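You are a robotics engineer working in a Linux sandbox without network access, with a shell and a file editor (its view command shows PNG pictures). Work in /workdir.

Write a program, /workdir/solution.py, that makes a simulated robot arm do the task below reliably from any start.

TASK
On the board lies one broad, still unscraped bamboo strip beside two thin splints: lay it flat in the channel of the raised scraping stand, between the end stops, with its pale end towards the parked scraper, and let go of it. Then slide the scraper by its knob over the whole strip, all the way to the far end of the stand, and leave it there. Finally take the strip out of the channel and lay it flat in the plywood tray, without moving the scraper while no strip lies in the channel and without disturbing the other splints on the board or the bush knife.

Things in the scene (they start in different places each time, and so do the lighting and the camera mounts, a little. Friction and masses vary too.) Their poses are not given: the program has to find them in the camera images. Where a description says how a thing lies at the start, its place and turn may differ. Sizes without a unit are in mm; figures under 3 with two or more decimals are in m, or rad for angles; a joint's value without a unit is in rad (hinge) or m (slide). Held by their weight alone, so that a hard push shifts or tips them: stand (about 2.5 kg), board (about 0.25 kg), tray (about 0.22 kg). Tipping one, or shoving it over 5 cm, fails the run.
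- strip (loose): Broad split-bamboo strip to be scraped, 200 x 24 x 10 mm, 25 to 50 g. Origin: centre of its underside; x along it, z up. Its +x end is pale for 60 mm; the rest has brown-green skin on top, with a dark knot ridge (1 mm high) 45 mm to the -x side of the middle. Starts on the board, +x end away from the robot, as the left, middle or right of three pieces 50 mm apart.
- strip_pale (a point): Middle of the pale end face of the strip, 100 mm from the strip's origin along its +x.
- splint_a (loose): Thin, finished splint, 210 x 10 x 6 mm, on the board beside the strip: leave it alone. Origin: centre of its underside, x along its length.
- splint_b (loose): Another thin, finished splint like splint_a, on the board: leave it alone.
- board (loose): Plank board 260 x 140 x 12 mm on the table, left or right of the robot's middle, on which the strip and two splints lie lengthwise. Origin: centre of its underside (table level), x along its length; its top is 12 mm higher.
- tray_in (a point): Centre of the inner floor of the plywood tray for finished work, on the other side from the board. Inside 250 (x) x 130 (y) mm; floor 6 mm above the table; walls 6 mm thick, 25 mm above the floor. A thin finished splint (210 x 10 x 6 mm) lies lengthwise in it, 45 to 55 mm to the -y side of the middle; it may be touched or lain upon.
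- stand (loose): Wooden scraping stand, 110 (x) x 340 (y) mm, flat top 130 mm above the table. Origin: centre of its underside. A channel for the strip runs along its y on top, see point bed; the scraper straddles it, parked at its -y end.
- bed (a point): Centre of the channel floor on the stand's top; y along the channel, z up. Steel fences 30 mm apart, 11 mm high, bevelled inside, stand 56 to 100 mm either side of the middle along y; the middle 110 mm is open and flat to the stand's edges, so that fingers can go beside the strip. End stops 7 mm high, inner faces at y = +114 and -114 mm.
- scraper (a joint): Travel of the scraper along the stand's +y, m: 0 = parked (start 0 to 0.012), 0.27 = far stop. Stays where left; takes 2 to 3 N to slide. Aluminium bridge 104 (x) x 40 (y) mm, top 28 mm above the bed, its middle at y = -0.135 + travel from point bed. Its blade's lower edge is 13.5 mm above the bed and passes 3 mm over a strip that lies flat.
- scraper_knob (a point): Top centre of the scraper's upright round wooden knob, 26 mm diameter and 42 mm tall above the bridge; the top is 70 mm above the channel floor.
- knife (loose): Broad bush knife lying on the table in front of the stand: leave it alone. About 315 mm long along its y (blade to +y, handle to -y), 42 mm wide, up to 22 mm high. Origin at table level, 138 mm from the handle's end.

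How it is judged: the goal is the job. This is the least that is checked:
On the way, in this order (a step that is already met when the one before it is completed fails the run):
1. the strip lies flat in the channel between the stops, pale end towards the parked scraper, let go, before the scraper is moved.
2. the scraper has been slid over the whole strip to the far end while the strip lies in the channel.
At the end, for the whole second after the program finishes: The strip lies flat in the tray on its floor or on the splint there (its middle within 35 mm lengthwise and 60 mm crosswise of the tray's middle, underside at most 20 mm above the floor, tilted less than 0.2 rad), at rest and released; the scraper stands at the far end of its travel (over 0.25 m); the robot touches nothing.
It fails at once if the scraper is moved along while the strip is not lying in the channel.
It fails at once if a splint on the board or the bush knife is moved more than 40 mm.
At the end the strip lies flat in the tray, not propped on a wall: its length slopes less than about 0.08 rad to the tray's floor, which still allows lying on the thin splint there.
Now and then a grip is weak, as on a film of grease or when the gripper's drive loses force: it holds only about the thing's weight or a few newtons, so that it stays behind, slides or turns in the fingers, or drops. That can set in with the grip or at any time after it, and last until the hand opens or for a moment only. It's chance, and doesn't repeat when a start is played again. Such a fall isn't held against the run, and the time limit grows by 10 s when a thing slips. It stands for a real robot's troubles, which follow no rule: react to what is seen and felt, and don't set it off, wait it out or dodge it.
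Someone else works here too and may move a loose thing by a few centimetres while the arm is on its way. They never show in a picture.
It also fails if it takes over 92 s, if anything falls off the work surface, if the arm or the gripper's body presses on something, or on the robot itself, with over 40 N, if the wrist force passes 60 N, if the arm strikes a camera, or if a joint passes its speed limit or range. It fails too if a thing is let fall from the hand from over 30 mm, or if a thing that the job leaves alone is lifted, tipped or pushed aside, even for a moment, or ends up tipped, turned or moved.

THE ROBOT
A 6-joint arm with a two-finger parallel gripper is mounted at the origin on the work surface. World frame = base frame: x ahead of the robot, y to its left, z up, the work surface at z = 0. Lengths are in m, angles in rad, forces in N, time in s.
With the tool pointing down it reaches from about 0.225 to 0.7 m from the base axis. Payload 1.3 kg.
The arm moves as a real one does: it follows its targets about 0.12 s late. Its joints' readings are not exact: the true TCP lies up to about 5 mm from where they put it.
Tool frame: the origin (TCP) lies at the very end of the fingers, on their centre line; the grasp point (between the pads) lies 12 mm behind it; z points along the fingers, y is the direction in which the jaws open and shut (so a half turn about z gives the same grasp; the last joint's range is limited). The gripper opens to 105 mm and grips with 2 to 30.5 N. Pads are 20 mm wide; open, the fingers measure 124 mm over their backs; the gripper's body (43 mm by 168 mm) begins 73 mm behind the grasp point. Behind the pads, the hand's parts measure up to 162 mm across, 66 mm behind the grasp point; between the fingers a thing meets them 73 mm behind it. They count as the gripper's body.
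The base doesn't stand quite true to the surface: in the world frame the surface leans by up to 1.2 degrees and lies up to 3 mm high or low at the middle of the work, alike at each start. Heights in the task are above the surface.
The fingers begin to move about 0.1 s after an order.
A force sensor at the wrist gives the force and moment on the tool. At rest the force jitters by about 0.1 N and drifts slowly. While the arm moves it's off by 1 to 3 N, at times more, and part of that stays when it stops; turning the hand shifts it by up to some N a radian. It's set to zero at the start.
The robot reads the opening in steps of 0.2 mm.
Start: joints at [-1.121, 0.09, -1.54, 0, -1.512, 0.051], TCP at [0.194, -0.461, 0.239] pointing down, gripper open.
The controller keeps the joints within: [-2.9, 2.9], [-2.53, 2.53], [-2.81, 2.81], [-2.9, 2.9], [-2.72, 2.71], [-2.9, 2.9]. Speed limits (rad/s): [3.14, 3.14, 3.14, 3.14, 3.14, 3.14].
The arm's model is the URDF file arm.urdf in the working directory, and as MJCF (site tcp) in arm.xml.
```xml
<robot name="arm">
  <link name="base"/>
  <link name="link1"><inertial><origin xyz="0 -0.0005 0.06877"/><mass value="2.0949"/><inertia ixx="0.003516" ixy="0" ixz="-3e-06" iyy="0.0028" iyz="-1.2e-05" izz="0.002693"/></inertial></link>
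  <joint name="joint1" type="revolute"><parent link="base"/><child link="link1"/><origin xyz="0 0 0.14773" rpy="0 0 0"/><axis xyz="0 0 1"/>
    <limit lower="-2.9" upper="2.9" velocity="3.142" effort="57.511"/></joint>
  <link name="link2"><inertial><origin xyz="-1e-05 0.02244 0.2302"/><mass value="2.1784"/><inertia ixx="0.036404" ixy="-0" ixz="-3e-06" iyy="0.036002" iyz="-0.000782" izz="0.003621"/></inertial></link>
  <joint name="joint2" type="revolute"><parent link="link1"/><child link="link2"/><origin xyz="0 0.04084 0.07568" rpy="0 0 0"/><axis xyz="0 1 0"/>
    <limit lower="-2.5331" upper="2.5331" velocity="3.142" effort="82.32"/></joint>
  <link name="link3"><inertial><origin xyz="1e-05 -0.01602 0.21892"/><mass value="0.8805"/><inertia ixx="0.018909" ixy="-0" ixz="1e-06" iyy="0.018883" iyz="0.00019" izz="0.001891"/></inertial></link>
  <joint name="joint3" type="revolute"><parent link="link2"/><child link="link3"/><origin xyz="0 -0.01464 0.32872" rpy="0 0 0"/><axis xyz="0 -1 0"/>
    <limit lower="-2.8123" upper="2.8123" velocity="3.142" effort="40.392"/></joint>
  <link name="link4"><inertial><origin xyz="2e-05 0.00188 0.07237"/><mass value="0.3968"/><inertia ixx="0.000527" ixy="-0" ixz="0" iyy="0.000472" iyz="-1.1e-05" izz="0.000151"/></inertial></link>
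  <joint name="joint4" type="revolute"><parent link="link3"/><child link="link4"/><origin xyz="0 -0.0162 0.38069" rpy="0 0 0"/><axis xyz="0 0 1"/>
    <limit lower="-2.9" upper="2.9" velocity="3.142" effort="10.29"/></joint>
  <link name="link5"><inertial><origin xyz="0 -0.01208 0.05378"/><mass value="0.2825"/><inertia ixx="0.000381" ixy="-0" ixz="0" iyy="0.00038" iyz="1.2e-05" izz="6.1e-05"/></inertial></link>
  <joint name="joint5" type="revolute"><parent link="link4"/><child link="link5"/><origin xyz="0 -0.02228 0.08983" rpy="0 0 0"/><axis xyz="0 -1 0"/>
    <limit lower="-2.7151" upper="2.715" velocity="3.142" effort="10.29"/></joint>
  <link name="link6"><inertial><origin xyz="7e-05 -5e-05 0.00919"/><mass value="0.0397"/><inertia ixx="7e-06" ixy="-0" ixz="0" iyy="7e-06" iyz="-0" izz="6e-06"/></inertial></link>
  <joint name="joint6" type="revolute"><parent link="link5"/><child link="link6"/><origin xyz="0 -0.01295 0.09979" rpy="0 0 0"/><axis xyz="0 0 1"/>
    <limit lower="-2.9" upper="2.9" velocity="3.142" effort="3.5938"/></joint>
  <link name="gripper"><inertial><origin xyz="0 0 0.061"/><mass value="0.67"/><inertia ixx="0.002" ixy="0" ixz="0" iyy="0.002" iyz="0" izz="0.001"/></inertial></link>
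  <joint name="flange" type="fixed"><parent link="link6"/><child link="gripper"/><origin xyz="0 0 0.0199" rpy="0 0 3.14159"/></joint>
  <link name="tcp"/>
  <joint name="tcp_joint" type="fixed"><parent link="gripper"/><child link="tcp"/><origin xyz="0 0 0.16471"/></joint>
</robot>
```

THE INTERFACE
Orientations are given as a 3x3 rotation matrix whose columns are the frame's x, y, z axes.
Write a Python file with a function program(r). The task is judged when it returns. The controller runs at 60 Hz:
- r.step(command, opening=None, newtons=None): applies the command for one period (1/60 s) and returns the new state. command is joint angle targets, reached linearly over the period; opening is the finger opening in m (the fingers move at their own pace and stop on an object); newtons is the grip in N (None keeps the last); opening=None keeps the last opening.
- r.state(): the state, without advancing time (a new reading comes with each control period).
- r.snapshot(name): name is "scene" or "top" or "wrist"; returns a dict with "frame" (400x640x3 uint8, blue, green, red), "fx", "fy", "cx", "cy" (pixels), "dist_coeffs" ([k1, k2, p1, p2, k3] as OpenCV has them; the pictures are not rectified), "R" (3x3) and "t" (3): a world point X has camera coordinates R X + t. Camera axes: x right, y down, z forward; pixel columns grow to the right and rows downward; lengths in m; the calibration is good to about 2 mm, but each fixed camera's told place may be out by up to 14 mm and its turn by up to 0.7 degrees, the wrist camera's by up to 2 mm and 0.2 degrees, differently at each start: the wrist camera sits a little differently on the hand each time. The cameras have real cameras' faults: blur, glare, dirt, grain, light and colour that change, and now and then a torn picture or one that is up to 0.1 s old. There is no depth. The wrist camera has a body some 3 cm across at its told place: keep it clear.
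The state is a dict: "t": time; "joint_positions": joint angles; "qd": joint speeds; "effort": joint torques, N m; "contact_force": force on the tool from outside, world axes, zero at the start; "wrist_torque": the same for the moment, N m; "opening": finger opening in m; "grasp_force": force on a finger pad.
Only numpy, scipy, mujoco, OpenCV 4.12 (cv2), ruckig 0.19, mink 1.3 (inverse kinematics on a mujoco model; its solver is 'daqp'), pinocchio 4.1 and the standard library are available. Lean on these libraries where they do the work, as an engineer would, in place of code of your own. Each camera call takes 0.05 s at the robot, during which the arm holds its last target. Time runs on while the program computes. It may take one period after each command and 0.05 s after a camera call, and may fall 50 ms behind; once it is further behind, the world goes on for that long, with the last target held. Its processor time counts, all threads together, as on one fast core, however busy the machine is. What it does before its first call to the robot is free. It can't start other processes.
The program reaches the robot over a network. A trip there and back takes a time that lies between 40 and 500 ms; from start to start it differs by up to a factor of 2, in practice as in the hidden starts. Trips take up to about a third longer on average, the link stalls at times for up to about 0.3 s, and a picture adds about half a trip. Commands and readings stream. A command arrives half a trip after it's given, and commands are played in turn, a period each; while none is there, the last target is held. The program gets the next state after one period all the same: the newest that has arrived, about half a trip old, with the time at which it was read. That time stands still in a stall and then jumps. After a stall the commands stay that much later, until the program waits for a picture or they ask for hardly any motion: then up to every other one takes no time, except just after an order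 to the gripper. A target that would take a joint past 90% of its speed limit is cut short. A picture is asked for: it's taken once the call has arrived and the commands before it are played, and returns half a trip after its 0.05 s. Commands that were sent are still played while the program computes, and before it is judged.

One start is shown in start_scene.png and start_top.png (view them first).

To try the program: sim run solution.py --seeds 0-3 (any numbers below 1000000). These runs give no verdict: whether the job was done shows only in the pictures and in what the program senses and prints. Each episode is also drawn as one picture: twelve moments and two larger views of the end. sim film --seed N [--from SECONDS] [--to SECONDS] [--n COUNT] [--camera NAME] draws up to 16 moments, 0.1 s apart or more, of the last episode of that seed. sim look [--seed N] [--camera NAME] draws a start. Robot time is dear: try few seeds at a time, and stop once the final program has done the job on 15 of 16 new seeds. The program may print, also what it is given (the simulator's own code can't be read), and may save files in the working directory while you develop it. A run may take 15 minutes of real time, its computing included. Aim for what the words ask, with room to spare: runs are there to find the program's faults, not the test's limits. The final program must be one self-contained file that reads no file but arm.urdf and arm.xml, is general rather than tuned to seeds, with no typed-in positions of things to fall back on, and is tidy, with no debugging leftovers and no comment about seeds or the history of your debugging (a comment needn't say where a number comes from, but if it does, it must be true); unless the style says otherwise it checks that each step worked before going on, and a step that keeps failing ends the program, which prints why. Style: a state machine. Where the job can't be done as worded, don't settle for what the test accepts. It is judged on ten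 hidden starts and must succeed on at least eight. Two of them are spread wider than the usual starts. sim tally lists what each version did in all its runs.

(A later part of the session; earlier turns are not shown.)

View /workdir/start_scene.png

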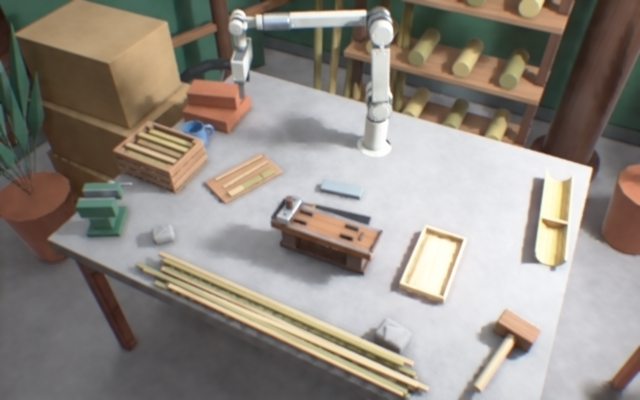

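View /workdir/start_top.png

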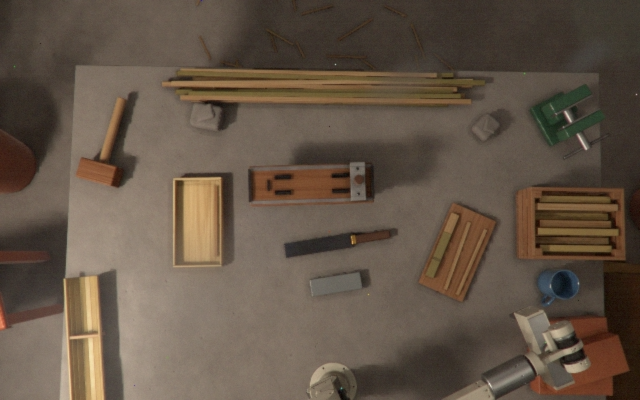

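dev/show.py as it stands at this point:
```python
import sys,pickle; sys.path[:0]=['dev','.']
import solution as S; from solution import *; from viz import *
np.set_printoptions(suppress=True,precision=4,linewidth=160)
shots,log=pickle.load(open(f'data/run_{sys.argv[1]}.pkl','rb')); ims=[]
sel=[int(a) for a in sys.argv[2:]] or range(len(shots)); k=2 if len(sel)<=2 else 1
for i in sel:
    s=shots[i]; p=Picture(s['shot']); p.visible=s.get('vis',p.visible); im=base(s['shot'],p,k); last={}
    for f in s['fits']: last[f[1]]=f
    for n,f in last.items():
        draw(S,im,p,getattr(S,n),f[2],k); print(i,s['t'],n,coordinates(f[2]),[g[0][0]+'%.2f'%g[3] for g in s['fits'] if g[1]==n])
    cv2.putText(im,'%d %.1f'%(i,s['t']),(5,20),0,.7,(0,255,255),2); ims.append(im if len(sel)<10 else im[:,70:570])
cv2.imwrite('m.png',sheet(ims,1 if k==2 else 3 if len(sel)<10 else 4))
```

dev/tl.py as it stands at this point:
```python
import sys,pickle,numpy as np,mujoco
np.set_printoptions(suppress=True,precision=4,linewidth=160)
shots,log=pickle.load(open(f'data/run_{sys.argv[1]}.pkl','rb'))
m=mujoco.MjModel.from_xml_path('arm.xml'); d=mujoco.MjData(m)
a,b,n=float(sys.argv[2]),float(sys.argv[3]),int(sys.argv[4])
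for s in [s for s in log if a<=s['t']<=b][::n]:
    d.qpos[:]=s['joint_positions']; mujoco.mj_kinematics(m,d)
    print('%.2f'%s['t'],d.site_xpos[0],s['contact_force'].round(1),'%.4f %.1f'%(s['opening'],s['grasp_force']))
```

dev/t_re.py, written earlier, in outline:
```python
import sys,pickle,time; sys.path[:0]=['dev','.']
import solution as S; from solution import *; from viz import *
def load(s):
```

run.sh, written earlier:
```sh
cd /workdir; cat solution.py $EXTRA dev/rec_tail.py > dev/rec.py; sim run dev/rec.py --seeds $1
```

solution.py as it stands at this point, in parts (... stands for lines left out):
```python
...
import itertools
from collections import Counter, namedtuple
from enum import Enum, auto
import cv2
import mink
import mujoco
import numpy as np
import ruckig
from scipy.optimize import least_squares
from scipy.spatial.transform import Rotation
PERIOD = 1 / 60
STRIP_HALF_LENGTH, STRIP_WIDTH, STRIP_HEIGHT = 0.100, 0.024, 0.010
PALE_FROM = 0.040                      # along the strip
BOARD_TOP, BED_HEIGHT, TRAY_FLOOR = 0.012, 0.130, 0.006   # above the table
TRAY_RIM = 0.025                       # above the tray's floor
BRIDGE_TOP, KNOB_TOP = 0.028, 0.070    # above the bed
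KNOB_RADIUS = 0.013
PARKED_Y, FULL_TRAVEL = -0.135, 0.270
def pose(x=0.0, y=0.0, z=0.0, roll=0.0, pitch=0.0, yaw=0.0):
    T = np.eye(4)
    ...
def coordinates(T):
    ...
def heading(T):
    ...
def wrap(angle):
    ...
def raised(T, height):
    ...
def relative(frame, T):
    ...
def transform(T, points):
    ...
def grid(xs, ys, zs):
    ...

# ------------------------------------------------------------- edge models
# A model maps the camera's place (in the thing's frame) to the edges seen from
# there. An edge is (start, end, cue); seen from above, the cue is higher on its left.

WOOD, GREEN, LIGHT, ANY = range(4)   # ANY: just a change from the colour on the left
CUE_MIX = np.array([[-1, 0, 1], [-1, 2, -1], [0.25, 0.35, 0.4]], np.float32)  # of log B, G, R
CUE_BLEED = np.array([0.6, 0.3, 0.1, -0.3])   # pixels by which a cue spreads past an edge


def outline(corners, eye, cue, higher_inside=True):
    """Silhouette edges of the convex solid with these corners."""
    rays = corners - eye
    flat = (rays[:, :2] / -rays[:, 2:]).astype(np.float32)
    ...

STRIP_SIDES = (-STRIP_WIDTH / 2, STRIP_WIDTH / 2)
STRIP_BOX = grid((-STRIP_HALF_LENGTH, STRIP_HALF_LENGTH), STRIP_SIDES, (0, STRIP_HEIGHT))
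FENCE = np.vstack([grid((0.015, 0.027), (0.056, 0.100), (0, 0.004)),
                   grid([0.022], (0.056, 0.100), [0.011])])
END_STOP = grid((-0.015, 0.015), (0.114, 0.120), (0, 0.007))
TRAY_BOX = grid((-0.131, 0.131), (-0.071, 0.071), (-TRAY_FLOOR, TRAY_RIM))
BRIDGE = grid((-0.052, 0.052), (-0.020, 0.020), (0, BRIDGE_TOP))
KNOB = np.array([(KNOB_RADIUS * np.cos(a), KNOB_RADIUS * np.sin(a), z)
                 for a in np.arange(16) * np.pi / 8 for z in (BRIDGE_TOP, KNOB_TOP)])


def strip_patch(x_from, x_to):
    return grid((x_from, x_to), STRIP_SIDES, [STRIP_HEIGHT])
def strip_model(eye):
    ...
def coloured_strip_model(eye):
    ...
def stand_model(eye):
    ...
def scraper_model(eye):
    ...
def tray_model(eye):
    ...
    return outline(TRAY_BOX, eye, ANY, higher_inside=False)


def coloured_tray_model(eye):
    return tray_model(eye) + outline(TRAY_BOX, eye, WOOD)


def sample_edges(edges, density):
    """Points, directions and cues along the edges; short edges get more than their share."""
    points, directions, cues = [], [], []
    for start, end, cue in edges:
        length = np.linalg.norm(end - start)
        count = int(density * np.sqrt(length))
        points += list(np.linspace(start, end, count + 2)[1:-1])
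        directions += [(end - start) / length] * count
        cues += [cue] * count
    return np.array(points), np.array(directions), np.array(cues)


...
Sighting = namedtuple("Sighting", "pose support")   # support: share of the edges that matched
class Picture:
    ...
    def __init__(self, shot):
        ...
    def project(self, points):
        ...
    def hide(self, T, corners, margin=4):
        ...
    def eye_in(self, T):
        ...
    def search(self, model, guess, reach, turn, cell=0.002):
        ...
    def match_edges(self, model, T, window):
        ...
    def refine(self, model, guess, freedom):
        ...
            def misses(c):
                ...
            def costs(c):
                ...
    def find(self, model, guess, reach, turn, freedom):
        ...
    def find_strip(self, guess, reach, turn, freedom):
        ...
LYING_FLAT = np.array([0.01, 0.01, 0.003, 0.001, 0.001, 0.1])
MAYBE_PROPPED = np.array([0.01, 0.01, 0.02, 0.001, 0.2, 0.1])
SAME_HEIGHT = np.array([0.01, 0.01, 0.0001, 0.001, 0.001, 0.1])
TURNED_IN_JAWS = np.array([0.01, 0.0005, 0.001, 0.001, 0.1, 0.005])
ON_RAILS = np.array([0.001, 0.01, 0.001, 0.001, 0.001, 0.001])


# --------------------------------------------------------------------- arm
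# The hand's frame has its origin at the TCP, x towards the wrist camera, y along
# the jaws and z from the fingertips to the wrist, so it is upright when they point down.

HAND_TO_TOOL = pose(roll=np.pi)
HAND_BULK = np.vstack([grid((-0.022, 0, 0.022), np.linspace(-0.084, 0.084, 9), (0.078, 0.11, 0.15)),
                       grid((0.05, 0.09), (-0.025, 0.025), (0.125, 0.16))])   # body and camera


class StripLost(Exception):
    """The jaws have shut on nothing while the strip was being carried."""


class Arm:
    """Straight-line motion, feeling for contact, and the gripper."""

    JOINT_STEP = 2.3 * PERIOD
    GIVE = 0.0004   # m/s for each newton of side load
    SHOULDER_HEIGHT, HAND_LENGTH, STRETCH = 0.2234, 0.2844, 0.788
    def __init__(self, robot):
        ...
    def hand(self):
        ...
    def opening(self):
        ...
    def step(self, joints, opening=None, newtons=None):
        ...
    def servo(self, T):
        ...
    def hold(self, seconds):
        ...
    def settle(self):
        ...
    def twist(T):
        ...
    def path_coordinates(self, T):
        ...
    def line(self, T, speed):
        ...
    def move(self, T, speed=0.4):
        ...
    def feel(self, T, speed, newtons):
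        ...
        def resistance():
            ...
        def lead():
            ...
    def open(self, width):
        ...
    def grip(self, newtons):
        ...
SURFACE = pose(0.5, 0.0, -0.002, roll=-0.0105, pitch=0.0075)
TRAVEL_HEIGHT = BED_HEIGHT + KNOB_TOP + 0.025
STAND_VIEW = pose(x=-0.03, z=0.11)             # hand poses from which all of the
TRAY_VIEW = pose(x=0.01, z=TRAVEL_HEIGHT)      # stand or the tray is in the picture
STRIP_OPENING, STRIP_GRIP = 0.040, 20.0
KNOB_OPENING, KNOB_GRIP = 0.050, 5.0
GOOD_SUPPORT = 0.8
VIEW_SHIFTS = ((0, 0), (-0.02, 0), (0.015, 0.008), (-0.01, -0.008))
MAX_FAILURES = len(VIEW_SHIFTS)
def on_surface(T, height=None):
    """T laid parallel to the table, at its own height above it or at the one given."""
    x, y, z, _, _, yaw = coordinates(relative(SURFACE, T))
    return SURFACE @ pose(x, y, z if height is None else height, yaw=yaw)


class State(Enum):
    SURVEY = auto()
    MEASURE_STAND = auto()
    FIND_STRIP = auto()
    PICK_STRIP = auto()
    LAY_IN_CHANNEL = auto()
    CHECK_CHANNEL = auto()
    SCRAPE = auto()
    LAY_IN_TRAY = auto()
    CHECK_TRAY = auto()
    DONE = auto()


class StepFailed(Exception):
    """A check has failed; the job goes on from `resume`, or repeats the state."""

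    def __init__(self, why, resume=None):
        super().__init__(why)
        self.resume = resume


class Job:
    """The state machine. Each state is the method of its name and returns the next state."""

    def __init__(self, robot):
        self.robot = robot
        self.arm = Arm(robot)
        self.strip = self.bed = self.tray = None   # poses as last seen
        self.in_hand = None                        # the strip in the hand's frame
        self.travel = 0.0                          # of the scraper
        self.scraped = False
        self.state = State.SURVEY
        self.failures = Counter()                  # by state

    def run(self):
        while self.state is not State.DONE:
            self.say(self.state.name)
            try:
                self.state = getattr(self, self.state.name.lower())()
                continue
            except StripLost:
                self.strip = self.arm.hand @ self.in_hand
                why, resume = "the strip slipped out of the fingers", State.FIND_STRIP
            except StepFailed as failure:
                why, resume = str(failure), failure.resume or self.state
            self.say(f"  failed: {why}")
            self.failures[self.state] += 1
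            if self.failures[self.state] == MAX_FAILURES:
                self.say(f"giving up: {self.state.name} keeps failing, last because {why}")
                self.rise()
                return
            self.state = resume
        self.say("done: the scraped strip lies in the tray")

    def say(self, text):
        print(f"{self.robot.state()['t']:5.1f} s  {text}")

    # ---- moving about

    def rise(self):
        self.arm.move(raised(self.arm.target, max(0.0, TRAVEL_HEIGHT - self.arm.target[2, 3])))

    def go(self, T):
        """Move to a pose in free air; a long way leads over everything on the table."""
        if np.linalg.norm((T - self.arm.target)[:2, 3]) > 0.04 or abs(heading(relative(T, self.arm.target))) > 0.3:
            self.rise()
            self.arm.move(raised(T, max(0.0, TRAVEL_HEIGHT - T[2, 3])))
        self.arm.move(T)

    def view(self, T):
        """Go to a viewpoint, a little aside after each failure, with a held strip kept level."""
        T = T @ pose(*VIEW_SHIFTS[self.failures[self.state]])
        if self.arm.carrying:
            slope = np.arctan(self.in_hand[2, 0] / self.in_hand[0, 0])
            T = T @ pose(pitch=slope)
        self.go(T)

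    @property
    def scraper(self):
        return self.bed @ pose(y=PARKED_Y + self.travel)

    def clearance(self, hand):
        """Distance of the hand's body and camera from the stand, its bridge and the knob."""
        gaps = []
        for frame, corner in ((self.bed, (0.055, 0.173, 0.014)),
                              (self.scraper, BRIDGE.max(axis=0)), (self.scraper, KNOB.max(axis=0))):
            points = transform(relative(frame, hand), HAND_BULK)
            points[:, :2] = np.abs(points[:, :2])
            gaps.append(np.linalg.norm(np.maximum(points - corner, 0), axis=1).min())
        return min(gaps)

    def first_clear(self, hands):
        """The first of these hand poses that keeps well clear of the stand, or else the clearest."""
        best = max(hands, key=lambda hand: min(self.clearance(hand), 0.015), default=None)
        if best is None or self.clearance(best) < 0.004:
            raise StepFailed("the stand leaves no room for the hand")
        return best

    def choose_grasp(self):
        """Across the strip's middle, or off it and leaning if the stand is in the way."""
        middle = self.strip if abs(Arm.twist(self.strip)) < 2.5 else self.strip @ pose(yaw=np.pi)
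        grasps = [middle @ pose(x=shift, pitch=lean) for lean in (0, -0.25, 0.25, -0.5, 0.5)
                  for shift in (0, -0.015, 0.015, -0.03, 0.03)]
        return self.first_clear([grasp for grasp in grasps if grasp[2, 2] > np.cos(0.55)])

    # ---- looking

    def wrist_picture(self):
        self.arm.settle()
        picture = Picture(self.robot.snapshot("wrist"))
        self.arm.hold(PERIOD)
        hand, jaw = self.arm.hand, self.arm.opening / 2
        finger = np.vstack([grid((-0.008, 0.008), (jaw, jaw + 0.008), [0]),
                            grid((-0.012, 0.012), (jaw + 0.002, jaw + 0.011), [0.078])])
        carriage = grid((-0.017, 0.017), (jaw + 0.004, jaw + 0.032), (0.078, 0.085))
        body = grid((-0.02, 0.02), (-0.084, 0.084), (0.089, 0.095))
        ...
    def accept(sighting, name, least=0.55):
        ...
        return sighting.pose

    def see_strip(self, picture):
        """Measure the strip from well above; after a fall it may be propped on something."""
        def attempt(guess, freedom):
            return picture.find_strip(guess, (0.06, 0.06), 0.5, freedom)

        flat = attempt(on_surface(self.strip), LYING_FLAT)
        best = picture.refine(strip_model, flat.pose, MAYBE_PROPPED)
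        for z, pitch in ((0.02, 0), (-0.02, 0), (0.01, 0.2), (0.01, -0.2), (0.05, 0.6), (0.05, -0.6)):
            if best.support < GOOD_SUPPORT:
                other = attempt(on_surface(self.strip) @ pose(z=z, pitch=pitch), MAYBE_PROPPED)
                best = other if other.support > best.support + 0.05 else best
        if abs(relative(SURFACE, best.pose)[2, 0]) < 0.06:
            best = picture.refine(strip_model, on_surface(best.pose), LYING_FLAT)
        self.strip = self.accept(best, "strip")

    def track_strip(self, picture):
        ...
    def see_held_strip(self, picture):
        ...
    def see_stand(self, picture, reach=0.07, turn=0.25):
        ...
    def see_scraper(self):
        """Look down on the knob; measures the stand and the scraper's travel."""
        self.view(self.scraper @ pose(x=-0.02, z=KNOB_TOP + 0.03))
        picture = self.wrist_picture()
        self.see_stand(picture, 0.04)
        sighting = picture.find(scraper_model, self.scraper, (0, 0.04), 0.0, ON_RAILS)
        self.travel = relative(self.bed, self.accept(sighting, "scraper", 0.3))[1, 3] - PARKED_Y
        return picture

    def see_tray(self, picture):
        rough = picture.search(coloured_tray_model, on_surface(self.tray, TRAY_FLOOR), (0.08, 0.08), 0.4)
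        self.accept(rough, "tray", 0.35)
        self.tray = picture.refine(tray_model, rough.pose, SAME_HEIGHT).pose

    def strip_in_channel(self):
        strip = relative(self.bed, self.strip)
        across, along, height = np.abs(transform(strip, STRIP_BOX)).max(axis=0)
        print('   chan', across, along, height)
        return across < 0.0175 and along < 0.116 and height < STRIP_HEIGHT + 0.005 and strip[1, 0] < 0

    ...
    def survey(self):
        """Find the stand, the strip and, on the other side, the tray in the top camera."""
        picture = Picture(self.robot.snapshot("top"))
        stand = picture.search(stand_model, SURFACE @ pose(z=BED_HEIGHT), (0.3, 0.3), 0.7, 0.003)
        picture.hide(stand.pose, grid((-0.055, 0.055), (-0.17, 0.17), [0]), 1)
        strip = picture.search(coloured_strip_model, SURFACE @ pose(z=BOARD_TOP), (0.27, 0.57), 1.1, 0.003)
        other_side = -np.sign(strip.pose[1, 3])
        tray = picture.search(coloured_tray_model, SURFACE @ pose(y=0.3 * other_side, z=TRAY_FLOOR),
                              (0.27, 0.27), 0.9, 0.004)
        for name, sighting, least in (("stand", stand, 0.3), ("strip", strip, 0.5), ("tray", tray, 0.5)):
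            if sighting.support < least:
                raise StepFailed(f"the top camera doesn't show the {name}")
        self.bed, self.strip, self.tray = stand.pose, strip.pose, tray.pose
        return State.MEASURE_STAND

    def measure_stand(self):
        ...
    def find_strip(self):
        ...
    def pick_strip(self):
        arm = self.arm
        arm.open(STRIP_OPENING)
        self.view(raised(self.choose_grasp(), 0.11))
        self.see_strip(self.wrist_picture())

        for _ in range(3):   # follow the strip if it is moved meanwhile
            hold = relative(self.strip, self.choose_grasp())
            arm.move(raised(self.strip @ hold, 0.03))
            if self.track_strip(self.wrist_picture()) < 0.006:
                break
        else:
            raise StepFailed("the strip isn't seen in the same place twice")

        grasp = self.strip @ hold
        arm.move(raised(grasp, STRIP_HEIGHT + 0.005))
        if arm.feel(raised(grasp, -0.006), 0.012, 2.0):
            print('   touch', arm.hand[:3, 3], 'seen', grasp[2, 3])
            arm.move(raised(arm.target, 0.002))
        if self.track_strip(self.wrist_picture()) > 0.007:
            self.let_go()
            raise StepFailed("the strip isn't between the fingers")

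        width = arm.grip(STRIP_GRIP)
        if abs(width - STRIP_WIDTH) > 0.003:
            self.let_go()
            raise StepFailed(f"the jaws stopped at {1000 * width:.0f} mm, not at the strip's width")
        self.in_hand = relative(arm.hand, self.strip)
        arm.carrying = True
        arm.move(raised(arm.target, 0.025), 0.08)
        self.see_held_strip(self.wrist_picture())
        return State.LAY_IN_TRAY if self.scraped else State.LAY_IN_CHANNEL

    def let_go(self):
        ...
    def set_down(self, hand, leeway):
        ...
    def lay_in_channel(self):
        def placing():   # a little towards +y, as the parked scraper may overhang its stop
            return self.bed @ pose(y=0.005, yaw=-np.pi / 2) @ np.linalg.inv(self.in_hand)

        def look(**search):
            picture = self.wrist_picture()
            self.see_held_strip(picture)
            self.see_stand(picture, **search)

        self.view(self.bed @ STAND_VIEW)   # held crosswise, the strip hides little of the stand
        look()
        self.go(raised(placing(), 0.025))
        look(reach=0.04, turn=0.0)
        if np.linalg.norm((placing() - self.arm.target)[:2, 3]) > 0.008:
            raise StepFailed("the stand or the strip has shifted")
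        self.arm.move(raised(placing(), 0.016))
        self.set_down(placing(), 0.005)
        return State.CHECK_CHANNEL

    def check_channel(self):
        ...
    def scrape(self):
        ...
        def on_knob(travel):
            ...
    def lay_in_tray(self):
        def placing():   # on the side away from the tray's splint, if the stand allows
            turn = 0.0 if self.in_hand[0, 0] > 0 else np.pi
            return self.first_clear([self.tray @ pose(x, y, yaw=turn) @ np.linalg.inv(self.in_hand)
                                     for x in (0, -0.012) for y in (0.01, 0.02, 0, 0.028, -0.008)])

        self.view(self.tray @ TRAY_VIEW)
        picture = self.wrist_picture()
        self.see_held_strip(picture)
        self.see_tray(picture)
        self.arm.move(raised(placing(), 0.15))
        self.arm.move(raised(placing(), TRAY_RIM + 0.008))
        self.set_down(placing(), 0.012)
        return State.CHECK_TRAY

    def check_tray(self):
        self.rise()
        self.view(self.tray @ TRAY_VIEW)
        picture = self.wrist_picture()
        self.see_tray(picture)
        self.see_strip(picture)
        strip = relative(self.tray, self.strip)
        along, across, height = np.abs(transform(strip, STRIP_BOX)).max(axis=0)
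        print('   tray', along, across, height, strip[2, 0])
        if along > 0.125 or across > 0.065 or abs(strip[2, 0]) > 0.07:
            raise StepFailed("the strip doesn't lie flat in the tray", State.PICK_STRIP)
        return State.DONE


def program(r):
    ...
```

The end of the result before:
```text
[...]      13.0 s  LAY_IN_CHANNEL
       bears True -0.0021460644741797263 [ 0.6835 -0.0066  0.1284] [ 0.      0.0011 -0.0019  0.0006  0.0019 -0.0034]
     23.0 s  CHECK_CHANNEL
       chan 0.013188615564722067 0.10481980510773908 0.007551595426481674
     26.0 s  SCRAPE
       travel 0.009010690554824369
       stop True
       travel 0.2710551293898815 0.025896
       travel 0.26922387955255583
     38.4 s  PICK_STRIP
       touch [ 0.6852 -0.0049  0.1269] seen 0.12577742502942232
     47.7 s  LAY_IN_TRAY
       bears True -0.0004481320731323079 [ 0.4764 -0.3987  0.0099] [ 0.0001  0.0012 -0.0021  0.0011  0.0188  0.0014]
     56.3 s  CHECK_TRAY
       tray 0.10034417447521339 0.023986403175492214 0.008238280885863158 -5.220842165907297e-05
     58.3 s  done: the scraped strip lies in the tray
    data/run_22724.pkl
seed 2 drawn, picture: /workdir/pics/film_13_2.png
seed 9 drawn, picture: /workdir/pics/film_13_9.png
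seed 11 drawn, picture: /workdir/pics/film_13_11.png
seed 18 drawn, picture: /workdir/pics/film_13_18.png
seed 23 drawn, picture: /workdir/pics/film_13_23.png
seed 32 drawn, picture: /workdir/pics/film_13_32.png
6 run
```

```bash
cd /workdir; python3 dev/show.py 5778 2 3 4; cp m.png m1.png; python3 dev/show.py 8696 7 18 19; python3 -c "
import cv2,numpy as np
cv2.imwrite('m.png',np.vstack([cv2.imread(f) for f in ('m1.png','m.png')]))"; python3 dev/tl.py 5778 8.5 11 4; python3 dev/tl.py 8696 0 102 60 | awk '{print $1,$(NF-1),$NF}' | paste - - - - - -
```

View /workdir/m.png

```text
2 6.9167 coloured_strip_model [ 0.4289 -0.4569  0.0153 -0.0111  0.0065 -0.0917] ['s0.81']
2 6.9167 strip_model [ 0.4296 -0.4559  0.0157 -0.0111  0.0068 -0.0917] ['r0.95', 'r0.95', 'r0.95']
3 8.2833 coloured_strip_model [ 0.4296 -0.4559  0.0157 -0.0111  0.0068 -0.0917] ['s0.79']
3 8.2833 strip_model [ 0.4297 -0.4564  0.0156 -0.0111  0.0074 -0.0922] ['r0.96']
4 11.1083 coloured_strip_model [ 0.4297 -0.4564  0.0156 -0.0111  0.0074 -0.0922] ['s0.75']
4 11.1083 strip_model [ 0.4296 -0.4566  0.0155 -0.0111  0.0082 -0.0921] ['r0.87']
7 18.825 strip_model [ 0.5848  0.1329  0.1525 -0.0051 -0.0475 -1.6987] ['r0.50', 'r0.87']
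7 18.825 coloured_strip_model [ 0.5846  0.1333  0.1523 -0.0051 -0.0117 -1.695 ] ['s0.71']
7 18.825 stand_model [ 0.6167  0.1497  0.1265 -0.0114  0.006  -0.1233] ['s0.42', 'r0.45']
18 61.65 coloured_tray_model [ 0.5747  0.3916 -0.0007 -0.0097  0.0086  0.1053] ['s0.89']
18 61.65 tray_model [ 0.5747  0.3916 -0.0006 -0.0096  0.0086  0.1038] ['r0.83']
18 61.65 coloured_strip_model [ 0.5583  0.4207 -0.0006 -0.0094  0.0089  0.1368] ['s0.70']
18 61.65 strip_model [ 0.5636  0.4193  0.015  -0.0097 -0.0701  0.1097] ['r0.90', 'r0.88']
19 63.75 coloured_strip_model [ 0.5636  0.4193  0.015  -0.0093  0.0089  0.1402] ['s0.62']
19 63.75 strip_model [ 0.5607  0.4194  0.0055 -0.0096 -0.0529  0.1087] ['r0.94', 'r0.87']
8.51 [ 0.4297 -0.4558  0.0452] [-3.7  3.7 -0.1] 0.0400 0.0
8.57 [ 0.4302 -0.4564  0.0449] [-3.9  3.4  0.2] 0.0400 0.0
8.63 [ 0.4308 -0.457   0.0428] [-3.4  3.7  0.2] 0.0400 0.0
8.71 [ 0.4306 -0.4569  0.0374] [-3.8  3.6 -0.2] 0.0400 0.0
8.78 [ 0.43   -0.4564  0.0329] [-4.1  3.4 -0.4] 0.0400 0.0
8.84 [ 0.4297 -0.4561  0.0308] [-4.2  3.9 -0.7] 0.0400 0.0
8.91 [ 0.4297 -0.4562  0.0304] [-3.9  3.6 -0. ] 0.0400 0.0
8.97 [ 0.4298 -0.4562  0.0304] [-3.9  3.6 -0.1] 0.0400 0.0
9.04 [ 0.4298 -0.4562  0.0305] [-3.9  3.8 -0.1] 0.0400 0.0
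9.10 [ 0.4298 -0.4562  0.0305] [-3.9  3.6  0.1] 0.0400 0.0
9.18 [ 0.4299 -0.4563  0.0305] [-3.9  3.9 -0.1] 0.0400 0.0
9.24 [ 0.4301 -0.4565  0.0304] [-3.6  3.7  0. ] 0.0400 0.0
9.31 [ 0.4301 -0.4566  0.0297] [-3.6  3.6  0.3] 0.0400 0.0
9.37 [ 0.4301 -0.4565  0.0289] [-3.9  3.9  0.2] 0.0400 0.0
9.44 [ 0.4299 -0.4564  0.0278] [-3.7  3.6 -0.1] 0.0400 0.0
9.50 [ 0.4299 -0.4563  0.027 ] [-4.1  3.5 -0.1] 0.0400 0.0
9.57 [ 0.4298 -0.4563  0.0261] [-3.9  3.8 -0. ] 0.0400 0.0
9.64 [ 0.43   -0.4566  0.0256] [-4.3  4.1  1.8] 0.0400 0.0
9.71 [ 0.4303 -0.4569  0.0255] [-4.8  4.8  3.3] 0.0400 0.0
9.78 [ 0.4305 -0.4572  0.0254] [-4.6  5.3  4.9] 0.0400 0.0
9.84 [ 0.4306 -0.4573  0.0254] [-4.5  4.6  4.7] 0.0400 0.0
9.90 [ 0.4306 -0.4573  0.0254] [-4.5  4.4  4.7] 0.0400 0.0
9.97 [ 0.4305 -0.4572  0.0254] [-3.6  3.4  4.1] 0.0400 0.0
10.03 [ 0.4304 -0.4571  0.0254] [-3.   2.8  4.3] 0.0400 0.0
10.11 [ 0.43   -0.4567  0.0255] [-2.4  2.7  4.7] 0.0400 0.0
10.18 [ 0.4297 -0.4564  0.0255] [-2.3  2.6  5.1] 0.0400 0.0
10.24 [ 0.4294 -0.4562  0.0255] [-2.4  2.7  5.2] 0.0400 0.0
10.31 [ 0.4284 -0.455   0.0246] [-3.8  3.7  0.6] 0.0400 0.0
10.38 [ 0.4284 -0.455   0.0245] [-4.   4.1 -0.2] 0.0400 0.0
10.44 [ 0.4284 -0.455   0.0245] [-4.   4.2 -0. ] 0.0400 0.0
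10.51 [ 0.4284 -0.4549  0.0245] [-3.9  4.   0.1] 0.0400 0.0
10.57 [ 0.4284 -0.4549  0.0245] [-3.8  4.1  0.1] 0.0400 0.0
10.63 [ 0.4284 -0.4549  0.0245] [-3.8  4.  -0.4] 0.0400 0.0
10.71 [ 0.4285 -0.455   0.025 ] [-3.9  3.5 -0.1] 0.0400 0.0
10.77 [ 0.4286 -0.4551  0.0254] [-4.1  3.8 -0.2] 0.0400 0.0
10.84 [ 0.4287 -0.4552  0.0259] [-3.8  3.7 -0.4] 0.0400 0.0
10.91 [ 0.4288 -0.4553  0.0262] [-3.9  3.6 -0.4] 0.0400 0.0
0.46 0.1051 0.0	1.46 0.1051 0.0	2.30 0.1051 0.0	3.60 0.0503 0.0	4.60 0.0400 0.0	5.60 0.0400 0.0
6.73 0.0400 0.0	7.87 0.0400 0.0	8.87 0.0400 0.0	9.86 0.0400 0.0	10.87 0.0400 0.6	12.00 0.0237 20.0
13.14 0.0237 20.0	14.14 0.0237 20.0	15.14 0.0237 20.0	16.28 0.0237 20.0	17.28 0.0237 20.0	18.28 0.0237 20.0
19.43 0.0237 20.0	20.43 0.0237 20.0	21.43 0.0237 20.0	22.56 0.0237 20.0	23.56 0.0237 20.0	24.69 0.0237 20.0
25.69 0.0237 20.0	26.69 0.0237 20.0	27.69 0.0400 0.0	28.69 0.0400 0.0	29.69 0.0400 0.0	31.00 0.0486 0.0
31.93 0.0500 0.0	33.14 0.0500 0.0	34.14 0.0500 0.0	35.14 0.0259 5.0	36.14 0.0259 5.0	37.13 0.0259 5.0
38.14 0.0259 5.0	39.14 0.0259 5.0	40.14 0.0259 5.0	41.14 0.0500 0.0	42.27 0.0500 0.0	43.27 0.0400 0.0
44.27 0.0400 0.0	45.46 0.0400 0.0	46.62 0.0400 0.0	47.62 0.0400 0.0	48.62 0.0400 2.6	49.76 0.0383 0.0
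50.76 0.0237 20.0	51.90 0.0237 20.0	52.89 0.0237 20.0	53.90 0.0237 20.0	55.10 0.0237 20.0	56.10 0.0237 20.0
57.10 0.0237 20.0	58.10 0.0237 20.0	59.10 0.0237 20.0	60.10 0.0400 0.0	61.10 0.0400 0.0	62.29 0.0400 0.0
63.30 0.0400 0.0	64.43 0.0400 0.0	65.59 0.0400 0.0	66.36 0.0400 0.0	67.59 0.0400 0.0	68.72 0.0239 3.4
69.87 0.0237 20.0	70.87 0.0237 20.0	72.01 0.0237 20.0	73.01 0.0237 20.0	74.01 0.0237 20.0	75.01 0.0237 20.0
76.01 0.0237 20.0	77.01 0.0400 0.0	78.01 0.0400 0.0	79.21 0.0400 0.0	80.34 0.0400 0.0	81.49 0.0400 0.0
82.49 0.0400 0.0	83.48 0.0400 0.0	84.62 0.0237 23.6	85.94 0.0237 20.0	86.95 0.0237 20.0	88.15 0.0237 20.0
89.14 0.0237 20.0	90.15 0.0237 20.0	91.14 0.0237 20.0	92.15 0.0237 20.0	93.15 0.0400 1.9	94.14 0.0400 0.0
95.14 0.0400 0.0	96.41 0.0400 0.0	97.41 0.0400 0.0	98.64 0.0400 0.0	99.63 0.0400 0.0	100.78 0.0400 0.0
101.78 0.0400 0.0
```

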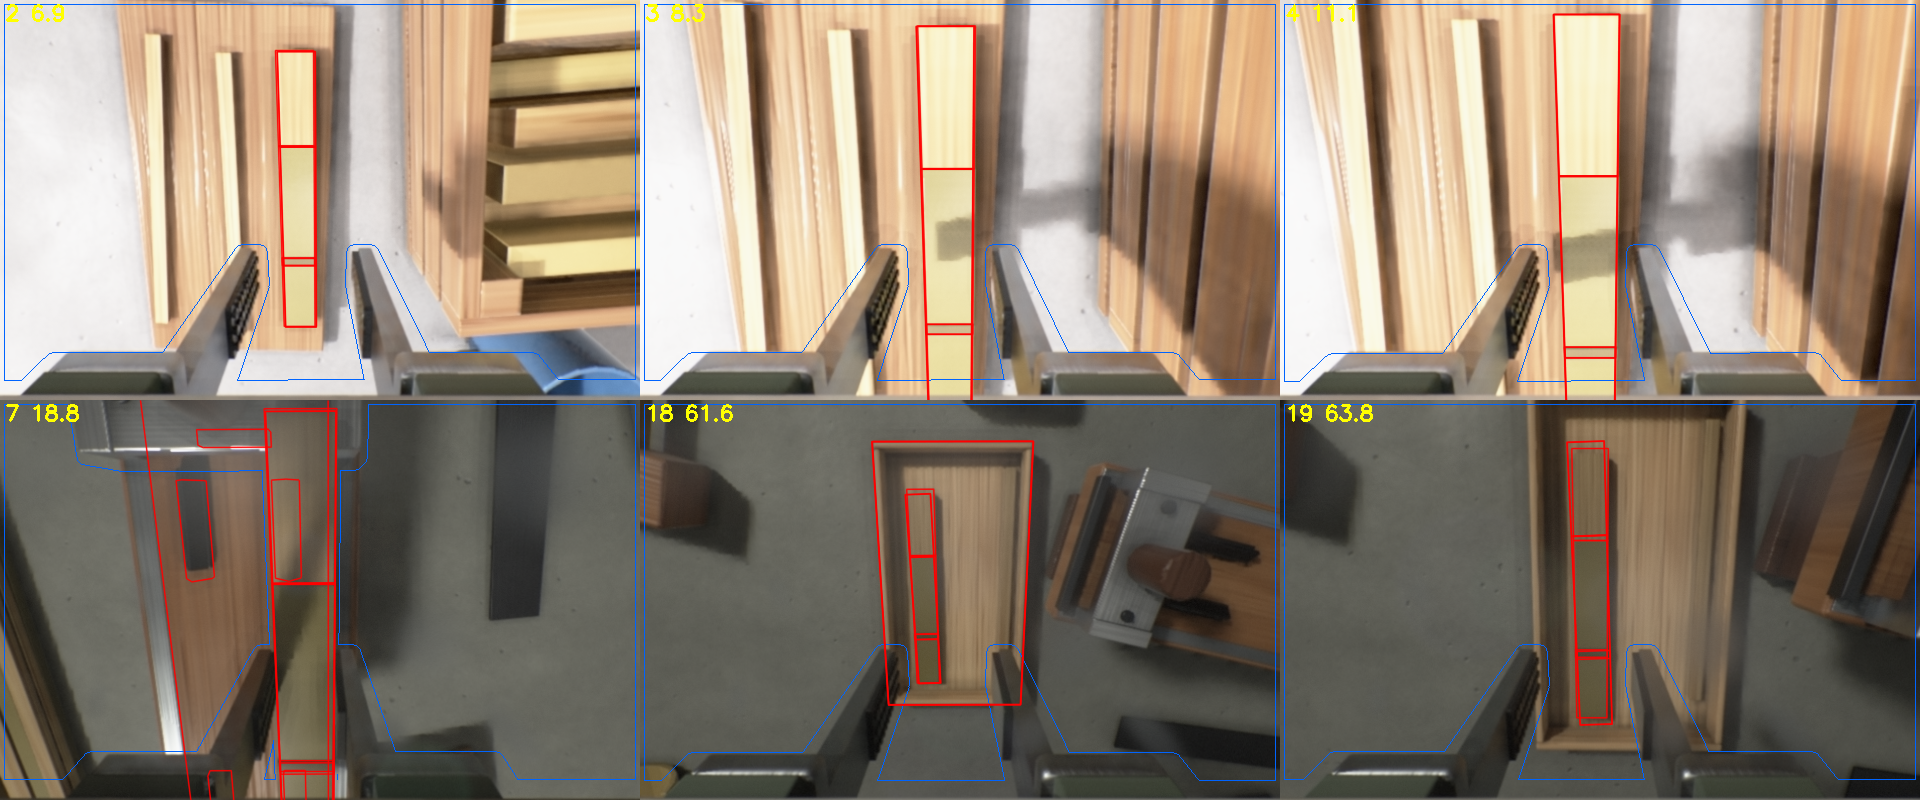

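```bash
cd /workdir; python3 dev/tl.py 46105 17.6 17.8 4; python3 dev/tl.py 55783 17.2 17.4 4; python3 dev/tl.py 8696 17.8 18.0 4; cat > dev/t4.py <<'E'
from t_re import *
shots,_=pickle.load(open('data/run_5778.pkl','rb'))
def bp(p,u,v,z):
    d=np.linalg.solve(p.P[:,:3],[u,v,1]); return p.eye+d*(z-p.eye[2])/d[2]
p=Picture(shots[2]['shot']); print(bp(p,408,250,.004),bp(p,405,100,.004),bp(p,462,335,.111),bp(p,478,50,.111))
ims=[]
for run in (5778,6330,19772):
    shots,_=pickle.load(open(f'data/run_{run}.pkl','rb')); p=Picture(shots[0]['shot']); k=.0006
    H=p.P@np.array([[0,-k,.66],[-k,0,-.46],[0,0,.112],[0,0,1]])
    ims.append(cv2.warpPerspective(base(shots[0]['shot'],p,1),H,(660,800),flags=cv2.INTER_CUBIC|cv2.WARP_INVERSE_MAP))
cv2.imwrite('m.png',cv2.convertScaleAbs(np.hstack(ims),alpha=1.5))
E
python3 dev/t4.py
```

View /workdir/m.png

```text
17.60 [0.7046 0.0128 0.2169] [ 0.7 -0.8  1.4] 0.0237 20.0
17.67 [0.7044 0.0128 0.2047] [-1.5 -0.6 -0.1] 0.0237 20.0
17.73 [0.704  0.0127 0.1904] [-1.  -1.5 -1.1] 0.0237 20.0
17.80 [0.7035 0.0127 0.1758] [-0.7 -1.5 -0.2] 0.0237 20.0
17.21 [0.6975 0.0144 0.208 ] [-1.4 -1.2  0. ] 0.0237 20.0
17.27 [0.6966 0.0143 0.1992] [-1.  -1.2 -0.4] 0.0237 20.0
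17.34 [0.6972 0.0144 0.1907] [-0.4 -2.1 -0.4] 0.0237 20.0
17.80 [0.5859 0.1347 0.2188] [1.1 1.6 0.9] 0.0237 20.0
17.86 [0.5858 0.1344 0.209 ] [0.8 1.5 0.2] 0.0237 20.0
17.93 [0.5853 0.1342 0.1931] [ 1.5  0.7 -0.8] 0.0237 20.0
18.00 [0.5848 0.134  0.1787] [ 1.7 -0.7 -1.1] 0.0237 20.0
[ 0.3756 -0.5381  0.004 ] [ 0.4918 -0.5389  0.004 ] [ 0.3754 -0.5396  0.111 ] [ 0.5119 -0.544   0.111 ]
```

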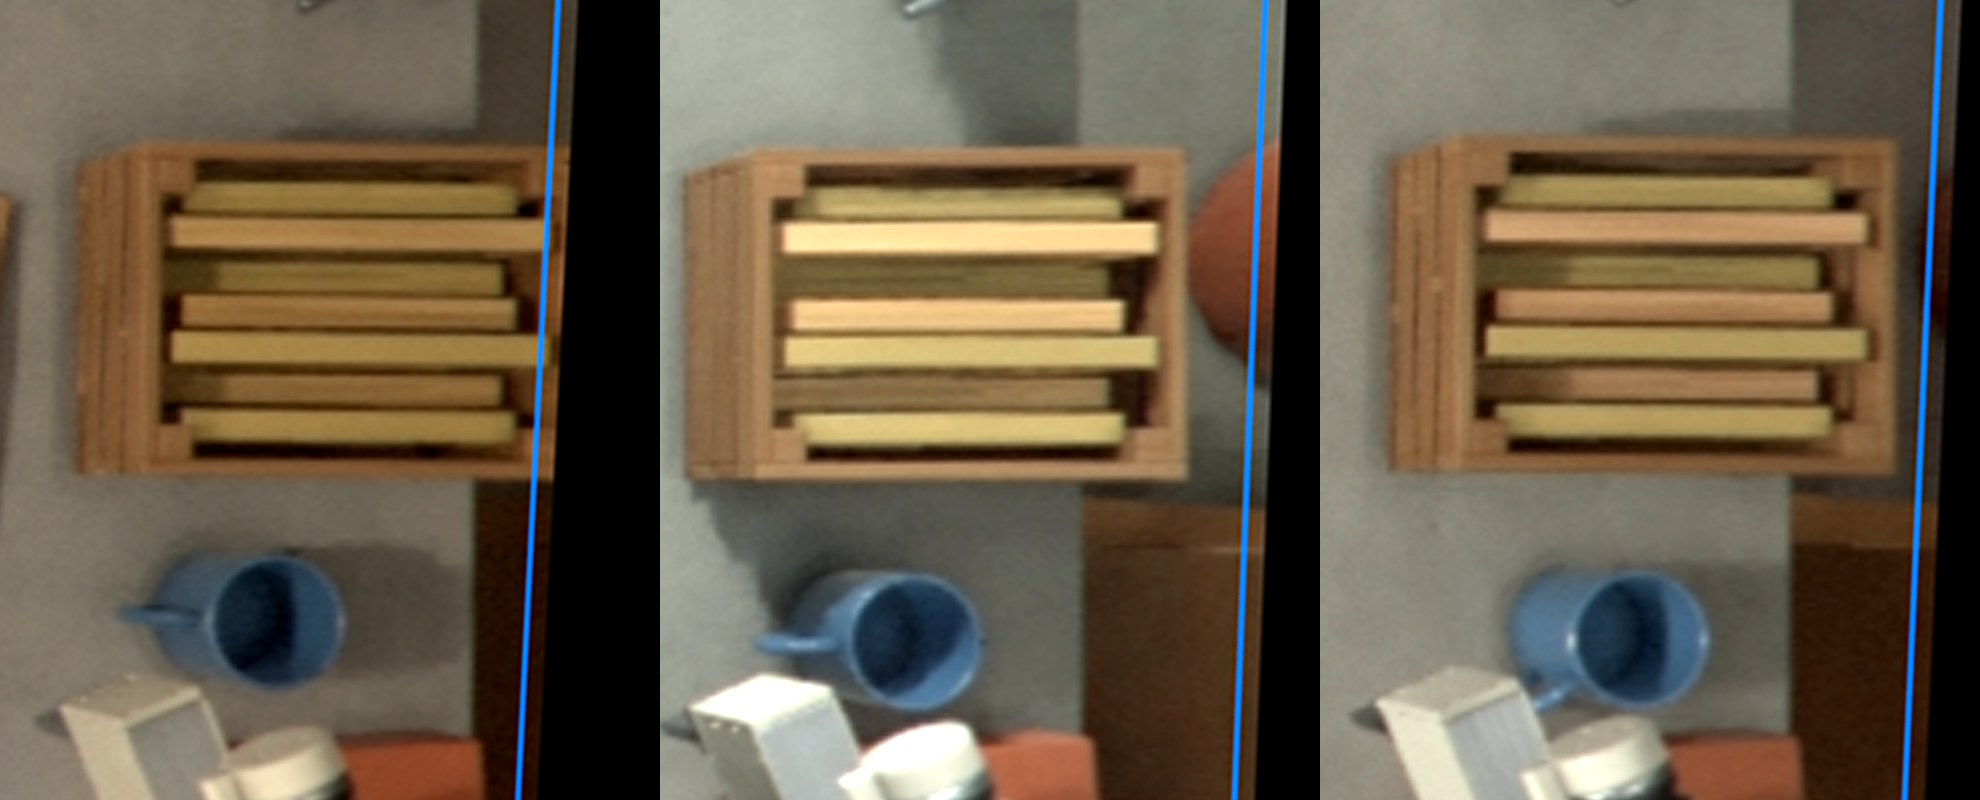

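```bash
cd /workdir; python3 - <<'E'
exec(open('dev/ed.py').read())
rep("0.1, -0.3])","0.1, -0.6])")
rep("BRIDGE = grid","CRATE_BOX = grid((-0.100, 0.100), (-0.130, 0.130), (0, 0.108))\nSTAND_BOX = grid((-0.055, 0.055), (-0.173, 0.173), (0, 0.014))\nBRIDGE = grid")
rep("def sample_edges",'''def crate_model(eye):
    """The crate of spare strips, which is tall enough to be in the hand's way."""
    return outline(CRATE_BOX, eye, WOOD)


def sample_edges''')
between("HAND_BULK =","\n\nclass StripLost",'''HAND_BULK = np.vstack([
    grid((-0.022, 0, 0.022), np.linspace(-0.084, 0.084, 17), (0.085, 0.11, 0.13, 0.15)),   # body
    grid((-0.017, 0.017), (-0.055, 0.055), [0.078]),                  # the fingers' carriages
    grid((0.05, 0.09), (-0.025, 0.025), (0.125, 0.16))])              # camera
''')
between("    def clearance","    # ---- looking",'''    def clearance(self, hand):
        """Distance of the hand's bulk from the stand, the scraper and the crate."""
        gaps = []
        for frame, corners in ((self.bed, STAND_BOX), (self.scraper, BRIDGE),
                               (self.scraper, KNOB), (self.crate, CRATE_BOX)):
            if frame is not None:
                points = transform(relative(frame, hand), HAND_BULK)
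                points[:, :2] = np.abs(points[:, :2])
                gaps.append(np.linalg.norm((points - corners.max(axis=0)).clip(0), axis=1).min())
        return min(gaps)

    def first_clear(self, hands):
        """The first of these hand poses with ample room, or else the first with enough."""
        for room in (0.012, 0.006, 0.002):
            for hand in hands:
                if self.clearance(hand) > room:
                    return hand
        raise StepFailed("there is no room for the hand")

    def choose_grasp(self):
        """Across the strip's middle, or off it and tilted if something is in the way."""
        middle = self.strip if abs(Arm.twist(self.strip)) < 2.5 else self.strip @ pose(yaw=np.pi)
        tilts = ((0, 0), (0, -0.25), (0, 0.25), (0.15, 0), (-0.15, 0), (0, -0.5), (0, 0.5))
        shifts = np.roll((0, -0.015, 0.015, -0.03, 0.03), -3 * self.blocked_grasps)
        # A tilted hand stands on the edge of a fingertip, which lifts its TCP.
        grasps = [middle @ pose(shift, 0, 0.027 * abs(roll) + 0.008 * abs(pitch), roll, pitch)
                  for roll, pitch in tilts for shift in shifts]
        return self.first_clear([grasp for grasp in grasps if grasp[2, 2] > np.cos(0.55)])

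''')
between("        flat = attempt(on_surface","        self.strip = self.accept(best, \"strip\")",'''        level = on_surface(self.strip)
        best = attempt(level, LYING_FLAT)
        for z, pitch in ((0, 0), (0.02, 0), (-0.02, 0), (0.01, 0.2), (0.01, -0.2), (0.05, 0.6), (0.05, -0.6)):
            if best.support < GOOD_SUPPORT:
                other = attempt(level @ pose(z=z, pitch=pitch), MAYBE_PROPPED)
                best = other if other.support > best.support + 0.1 else best
''')
rep("    def strip_in_channel(self):",'''    def see_crate(self, picture):
        """Improve on the top camera's idea of the crate if the wrist camera is close to it."""
        if self.crate is not None and np.linalg.norm(picture.eye_in(self.crate)[:2]) < 0.3:
            sighting = picture.find(crate_model, self.crate, (0.035, 0.035), 0.0, SAME_HEIGHT)
            print('   crate', coordinates(self.crate), coordinates(sighting.pose), sighting.support)
            if sighting.support > 0.5:
                self.crate = sighting.pose

    def strip_in_channel(self):''')
rep("self.strip = self.bed = self.tray = None   # poses as last seen","self.strip = self.bed = self.tray = self.crate = None   # poses as last seen")
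rep("        self.scraped = False\n","        self.scraped = False\n        self.blocked_grasps = 0\n")
rep("picture.hide(stand.pose, grid((-0.055, 0.055), (-0.17, 0.17), [0]), 1)","picture.hide(stand.pose, STAND_BOX, 1)")
rep("        return State.MEASURE_STAND\n",'''        crate = picture.search(crate_model, SURFACE @ pose(y=-0.7), (0.25, 0.15), 0.3, 0.004)
        print('   crate', coordinates(crate.pose), crate.support)
        self.crate = crate.pose if crate.support > 0.5 else None
        return State.MEASURE_STAND
''')
rep('''        self.see_strip(self.wrist_picture())

''','''        picture = self.wrist_picture()
        self.see_strip(picture)
        self.see_crate(picture)

''')
rep('''            arm.move(raised(arm.target, 0.002))
''','''            if (arm.target - grasp)[2, 3] > 0.007:
                self.blocked_grasps += 1
                self.let_go()
                raise StepFailed("the hand came down on something")
            arm.move(raised(arm.target, 0.002))
''')
rep('''        self.in_hand = relative(arm.hand, self.strip)
        arm.carrying''','''        x, y, z, _, pitch, yaw = coordinates(relative(arm.hand, self.strip))
        self.in_hand = pose(x, 0, z, 0, pitch, np.pi * round(yaw / np.pi))   # the jaws square it up
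        arm.carrying''')
between("        self.go(raised(placing(), 0.025))","        self.set_down(placing(), 0.005)",'''        # Come down well back from the knob, in case the stand is moved meanwhile.
        self.go(pose(*0.028 * self.bed[:3, 1]) @ raised(placing(), BRIDGE_TOP + 0.008))
        look(reach=0.04, turn=0.0)
        self.arm.move(raised(placing(), 0.018))
        look(reach=0.04, turn=0.0)
        if np.linalg.norm((placing() - self.arm.target)[:2, 3]) > 0.006:
            self.rise()
            raise StepFailed("the stand or the strip has shifted")
        self.arm.move(raised(placing(), 0.015))
''')
rep('''        self.see_tray(picture)
        self.arm.move(raised(placing(), 0.15))
''','''        self.see_tray(picture)
        self.see_crate(picture)
        self.arm.move(raised(placing(), 0.15))
''')
save()
E
bash dev/run.sh 18,23,31
```

```text
seed 18: ran (64.53 s, 0.8 s of it while the program computed)
  peaks (forces smoothed over 0.04 s; joint_speed as a share of its limit): {'wrist_N': 9.62, 'joint_speed': 0.45}; upsets: ['stand was moved 35 mm at 18.0 s']
  printed:
      0.0 s  SURVEY
       crate [ 0.4801 -0.656   0.005  -0.0105  0.0075  0.    ] 0.6496524214744568
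      0.6 s  MEASURE_STAND
      3.3 s  PICK_STRIP
       touch [ 0.5214 -0.285   0.0132] seen 0.01395356141956692
     12.8 s  LAY_IN_CHANNEL
     20.3 s    failed: the stand or the strip has shifted
     20.3 s  LAY_IN_CHANNEL
       bears True -0.0009145931595583023 [0.617  0.1503 0.1275] [-0.0002  0.0005 -0.0016  0.0001  0.0029  0.0013]
     29.0 s  CHECK_CHANNEL
       chan 0.012927516472617565 0.10568546619290871 0.009043432687913855
     31.9 s  SCRAPE
       travel 0.011367420220253485
       stop True
       travel 0.2702569480339413 0.025896
       travel 0.27016363131189625
     43.5 s  PICK_STRIP
       touch [0.6186 0.1519 0.1257] seen 0.12468873945444396
     52.2 s  LAY_IN_TRAY
       bears True -0.0005479181502902238 [0.5721 0.4197 0.    ] [ 0.0001  0.0005 -0.0016  0.      0.0022  0.0013]
     60.9 s  CHECK_TRAY
       tray 0.10024922552255686 0.041692282612205304 0.013143872932372323 4.943799834111016e-05
     63.1 s  done: the scraped strip lies in the tray
    data/run_8696.pkl
seed 23: ran (59.51 s, 0.92 s of it while the program computed)
  peaks (forces smoothed over 0.04 s; joint_speed as a share of its limit): {'wrist_N': 8.64, 'joint_speed': 0.46}; upsets: ['stand was moved 27 mm at 2.1 s']
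  printed:
      0.0 s  SURVEY
       crate [ 0.4761 -0.684   0.0054 -0.0105  0.0075  0.    ] 0.6767663359642029
      0.6 s  MEASURE_STAND
      3.3 s  PICK_STRIP
       crate [ 0.4761 -0.684   0.0054 -0.0105  0.0075  0.    ] [ 0.475  -0.6688  0.0052 -0.0097  0.0075  0.0006] 0.8245614035087719
       touch [ 0.4151 -0.4555  0.0193] seen 0.020003428275792243
     13.5 s  LAY_IN_CHANNEL
       bears True 0.0009947243071667389 [0.5971 0.0969 0.1338] [ 0.0149  0.0001 -0.005   0.0003 -0.0012 -0.0047]
     23.9 s  CHECK_CHANNEL
       chan 0.013186366423923629 0.10473699348160985 0.008643510707639367
     26.8 s  SCRAPE
       travel 0.008570269925575968
       stop True
       travel 0.2702941554922657 0.025896
       travel 0.269098976261545
     38.7 s  PICK_STRIP
       touch [0.5969 0.0835 0.1267] seen 0.12620169732055564
     47.6 s  LAY_IN_TRAY
       bears True -0.0001986731669907228 [0.5963 0.3521 0.0006] [ 0.0001  0.0006 -0.0013 -0.      0.0033  0.0001]
     56.3 s  CHECK_TRAY
       tray 0.10709573667490842 0.023136524950688138 0.010252801315486169 0.0003259311626426239
     58.1 s  done: the scraped strip lies in the tray
    data/run_5778.pkl
seed 31: ran (65.89 s, 0.68 s of it while the program computed)
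  peaks (forces smoothed over 0.04 s; joint_speed as a share of its limit): {'wrist_N': 13.87, 'joint_speed': 0.47}; upsets: ['stand was moved 18 mm at 3.8 s']
  printed:
      0.0 s  SURVEY
       crate [ 0.4961 -0.668   0.005  -0.0105  0.0075  0.    ] 0.6523886322975159
      0.5 s  MEASURE_STAND
      3.0 s  PICK_STRIP
       crate [ 0.4961 -0.668   0.005  -0.0105  0.0075  0.    ] [ 0.4772 -0.6712  0.0052 -0.0108  0.0077 -0.0021] 1.0
       touch [ 0.3586 -0.4571  0.016 ] seen 0.015454975949712672
     13.1 s  LAY_IN_CHANNEL
     20.9 s    failed: the stand or the strip has shifted
     20.9 s  LAY_IN_CHANNEL
       bears True -0.00046401662582970515 [0.6129 0.0916 0.1265] [ 0.0155 -0.0009 -0.0007  0.     -0.002  -0.0188]
     30.3 s  CHECK_CHANNEL
       chan 0.013881556725196535 0.10498911373175004 0.009238639510326262
     33.2 s  SCRAPE
       travel 0.004673778420437258
       stop True
       travel 0.2720842502203818 0.025896
       travel 0.27028736680582016
     45.3 s  PICK_STRIP
       touch [0.6154 0.0784 0.1266] seen 0.12458254493067707
     53.9 s  LAY_IN_TRAY
       bears True -0.002803825899703854 [0.4333 0.329  0.0011] [ 0.     -0.0006 -0.0029  0.      0.0021  0.0012]
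     62.7 s  CHECK_TRAY
       tray 0.10037417021626617 0.022839236209007952 0.009480567442850822 -4.7977326392291204e-05
     64.5 s  done: the scraped strip lies in the tray
    data/run_58737.pkl
seed 18 drawn, picture: /workdir/pics/film_16_18.png
seed 23 drawn, picture: /workdir/pics/film_16_23.png
seed 31 drawn, picture: /workdir/pics/film_16_31.png
3 run
```

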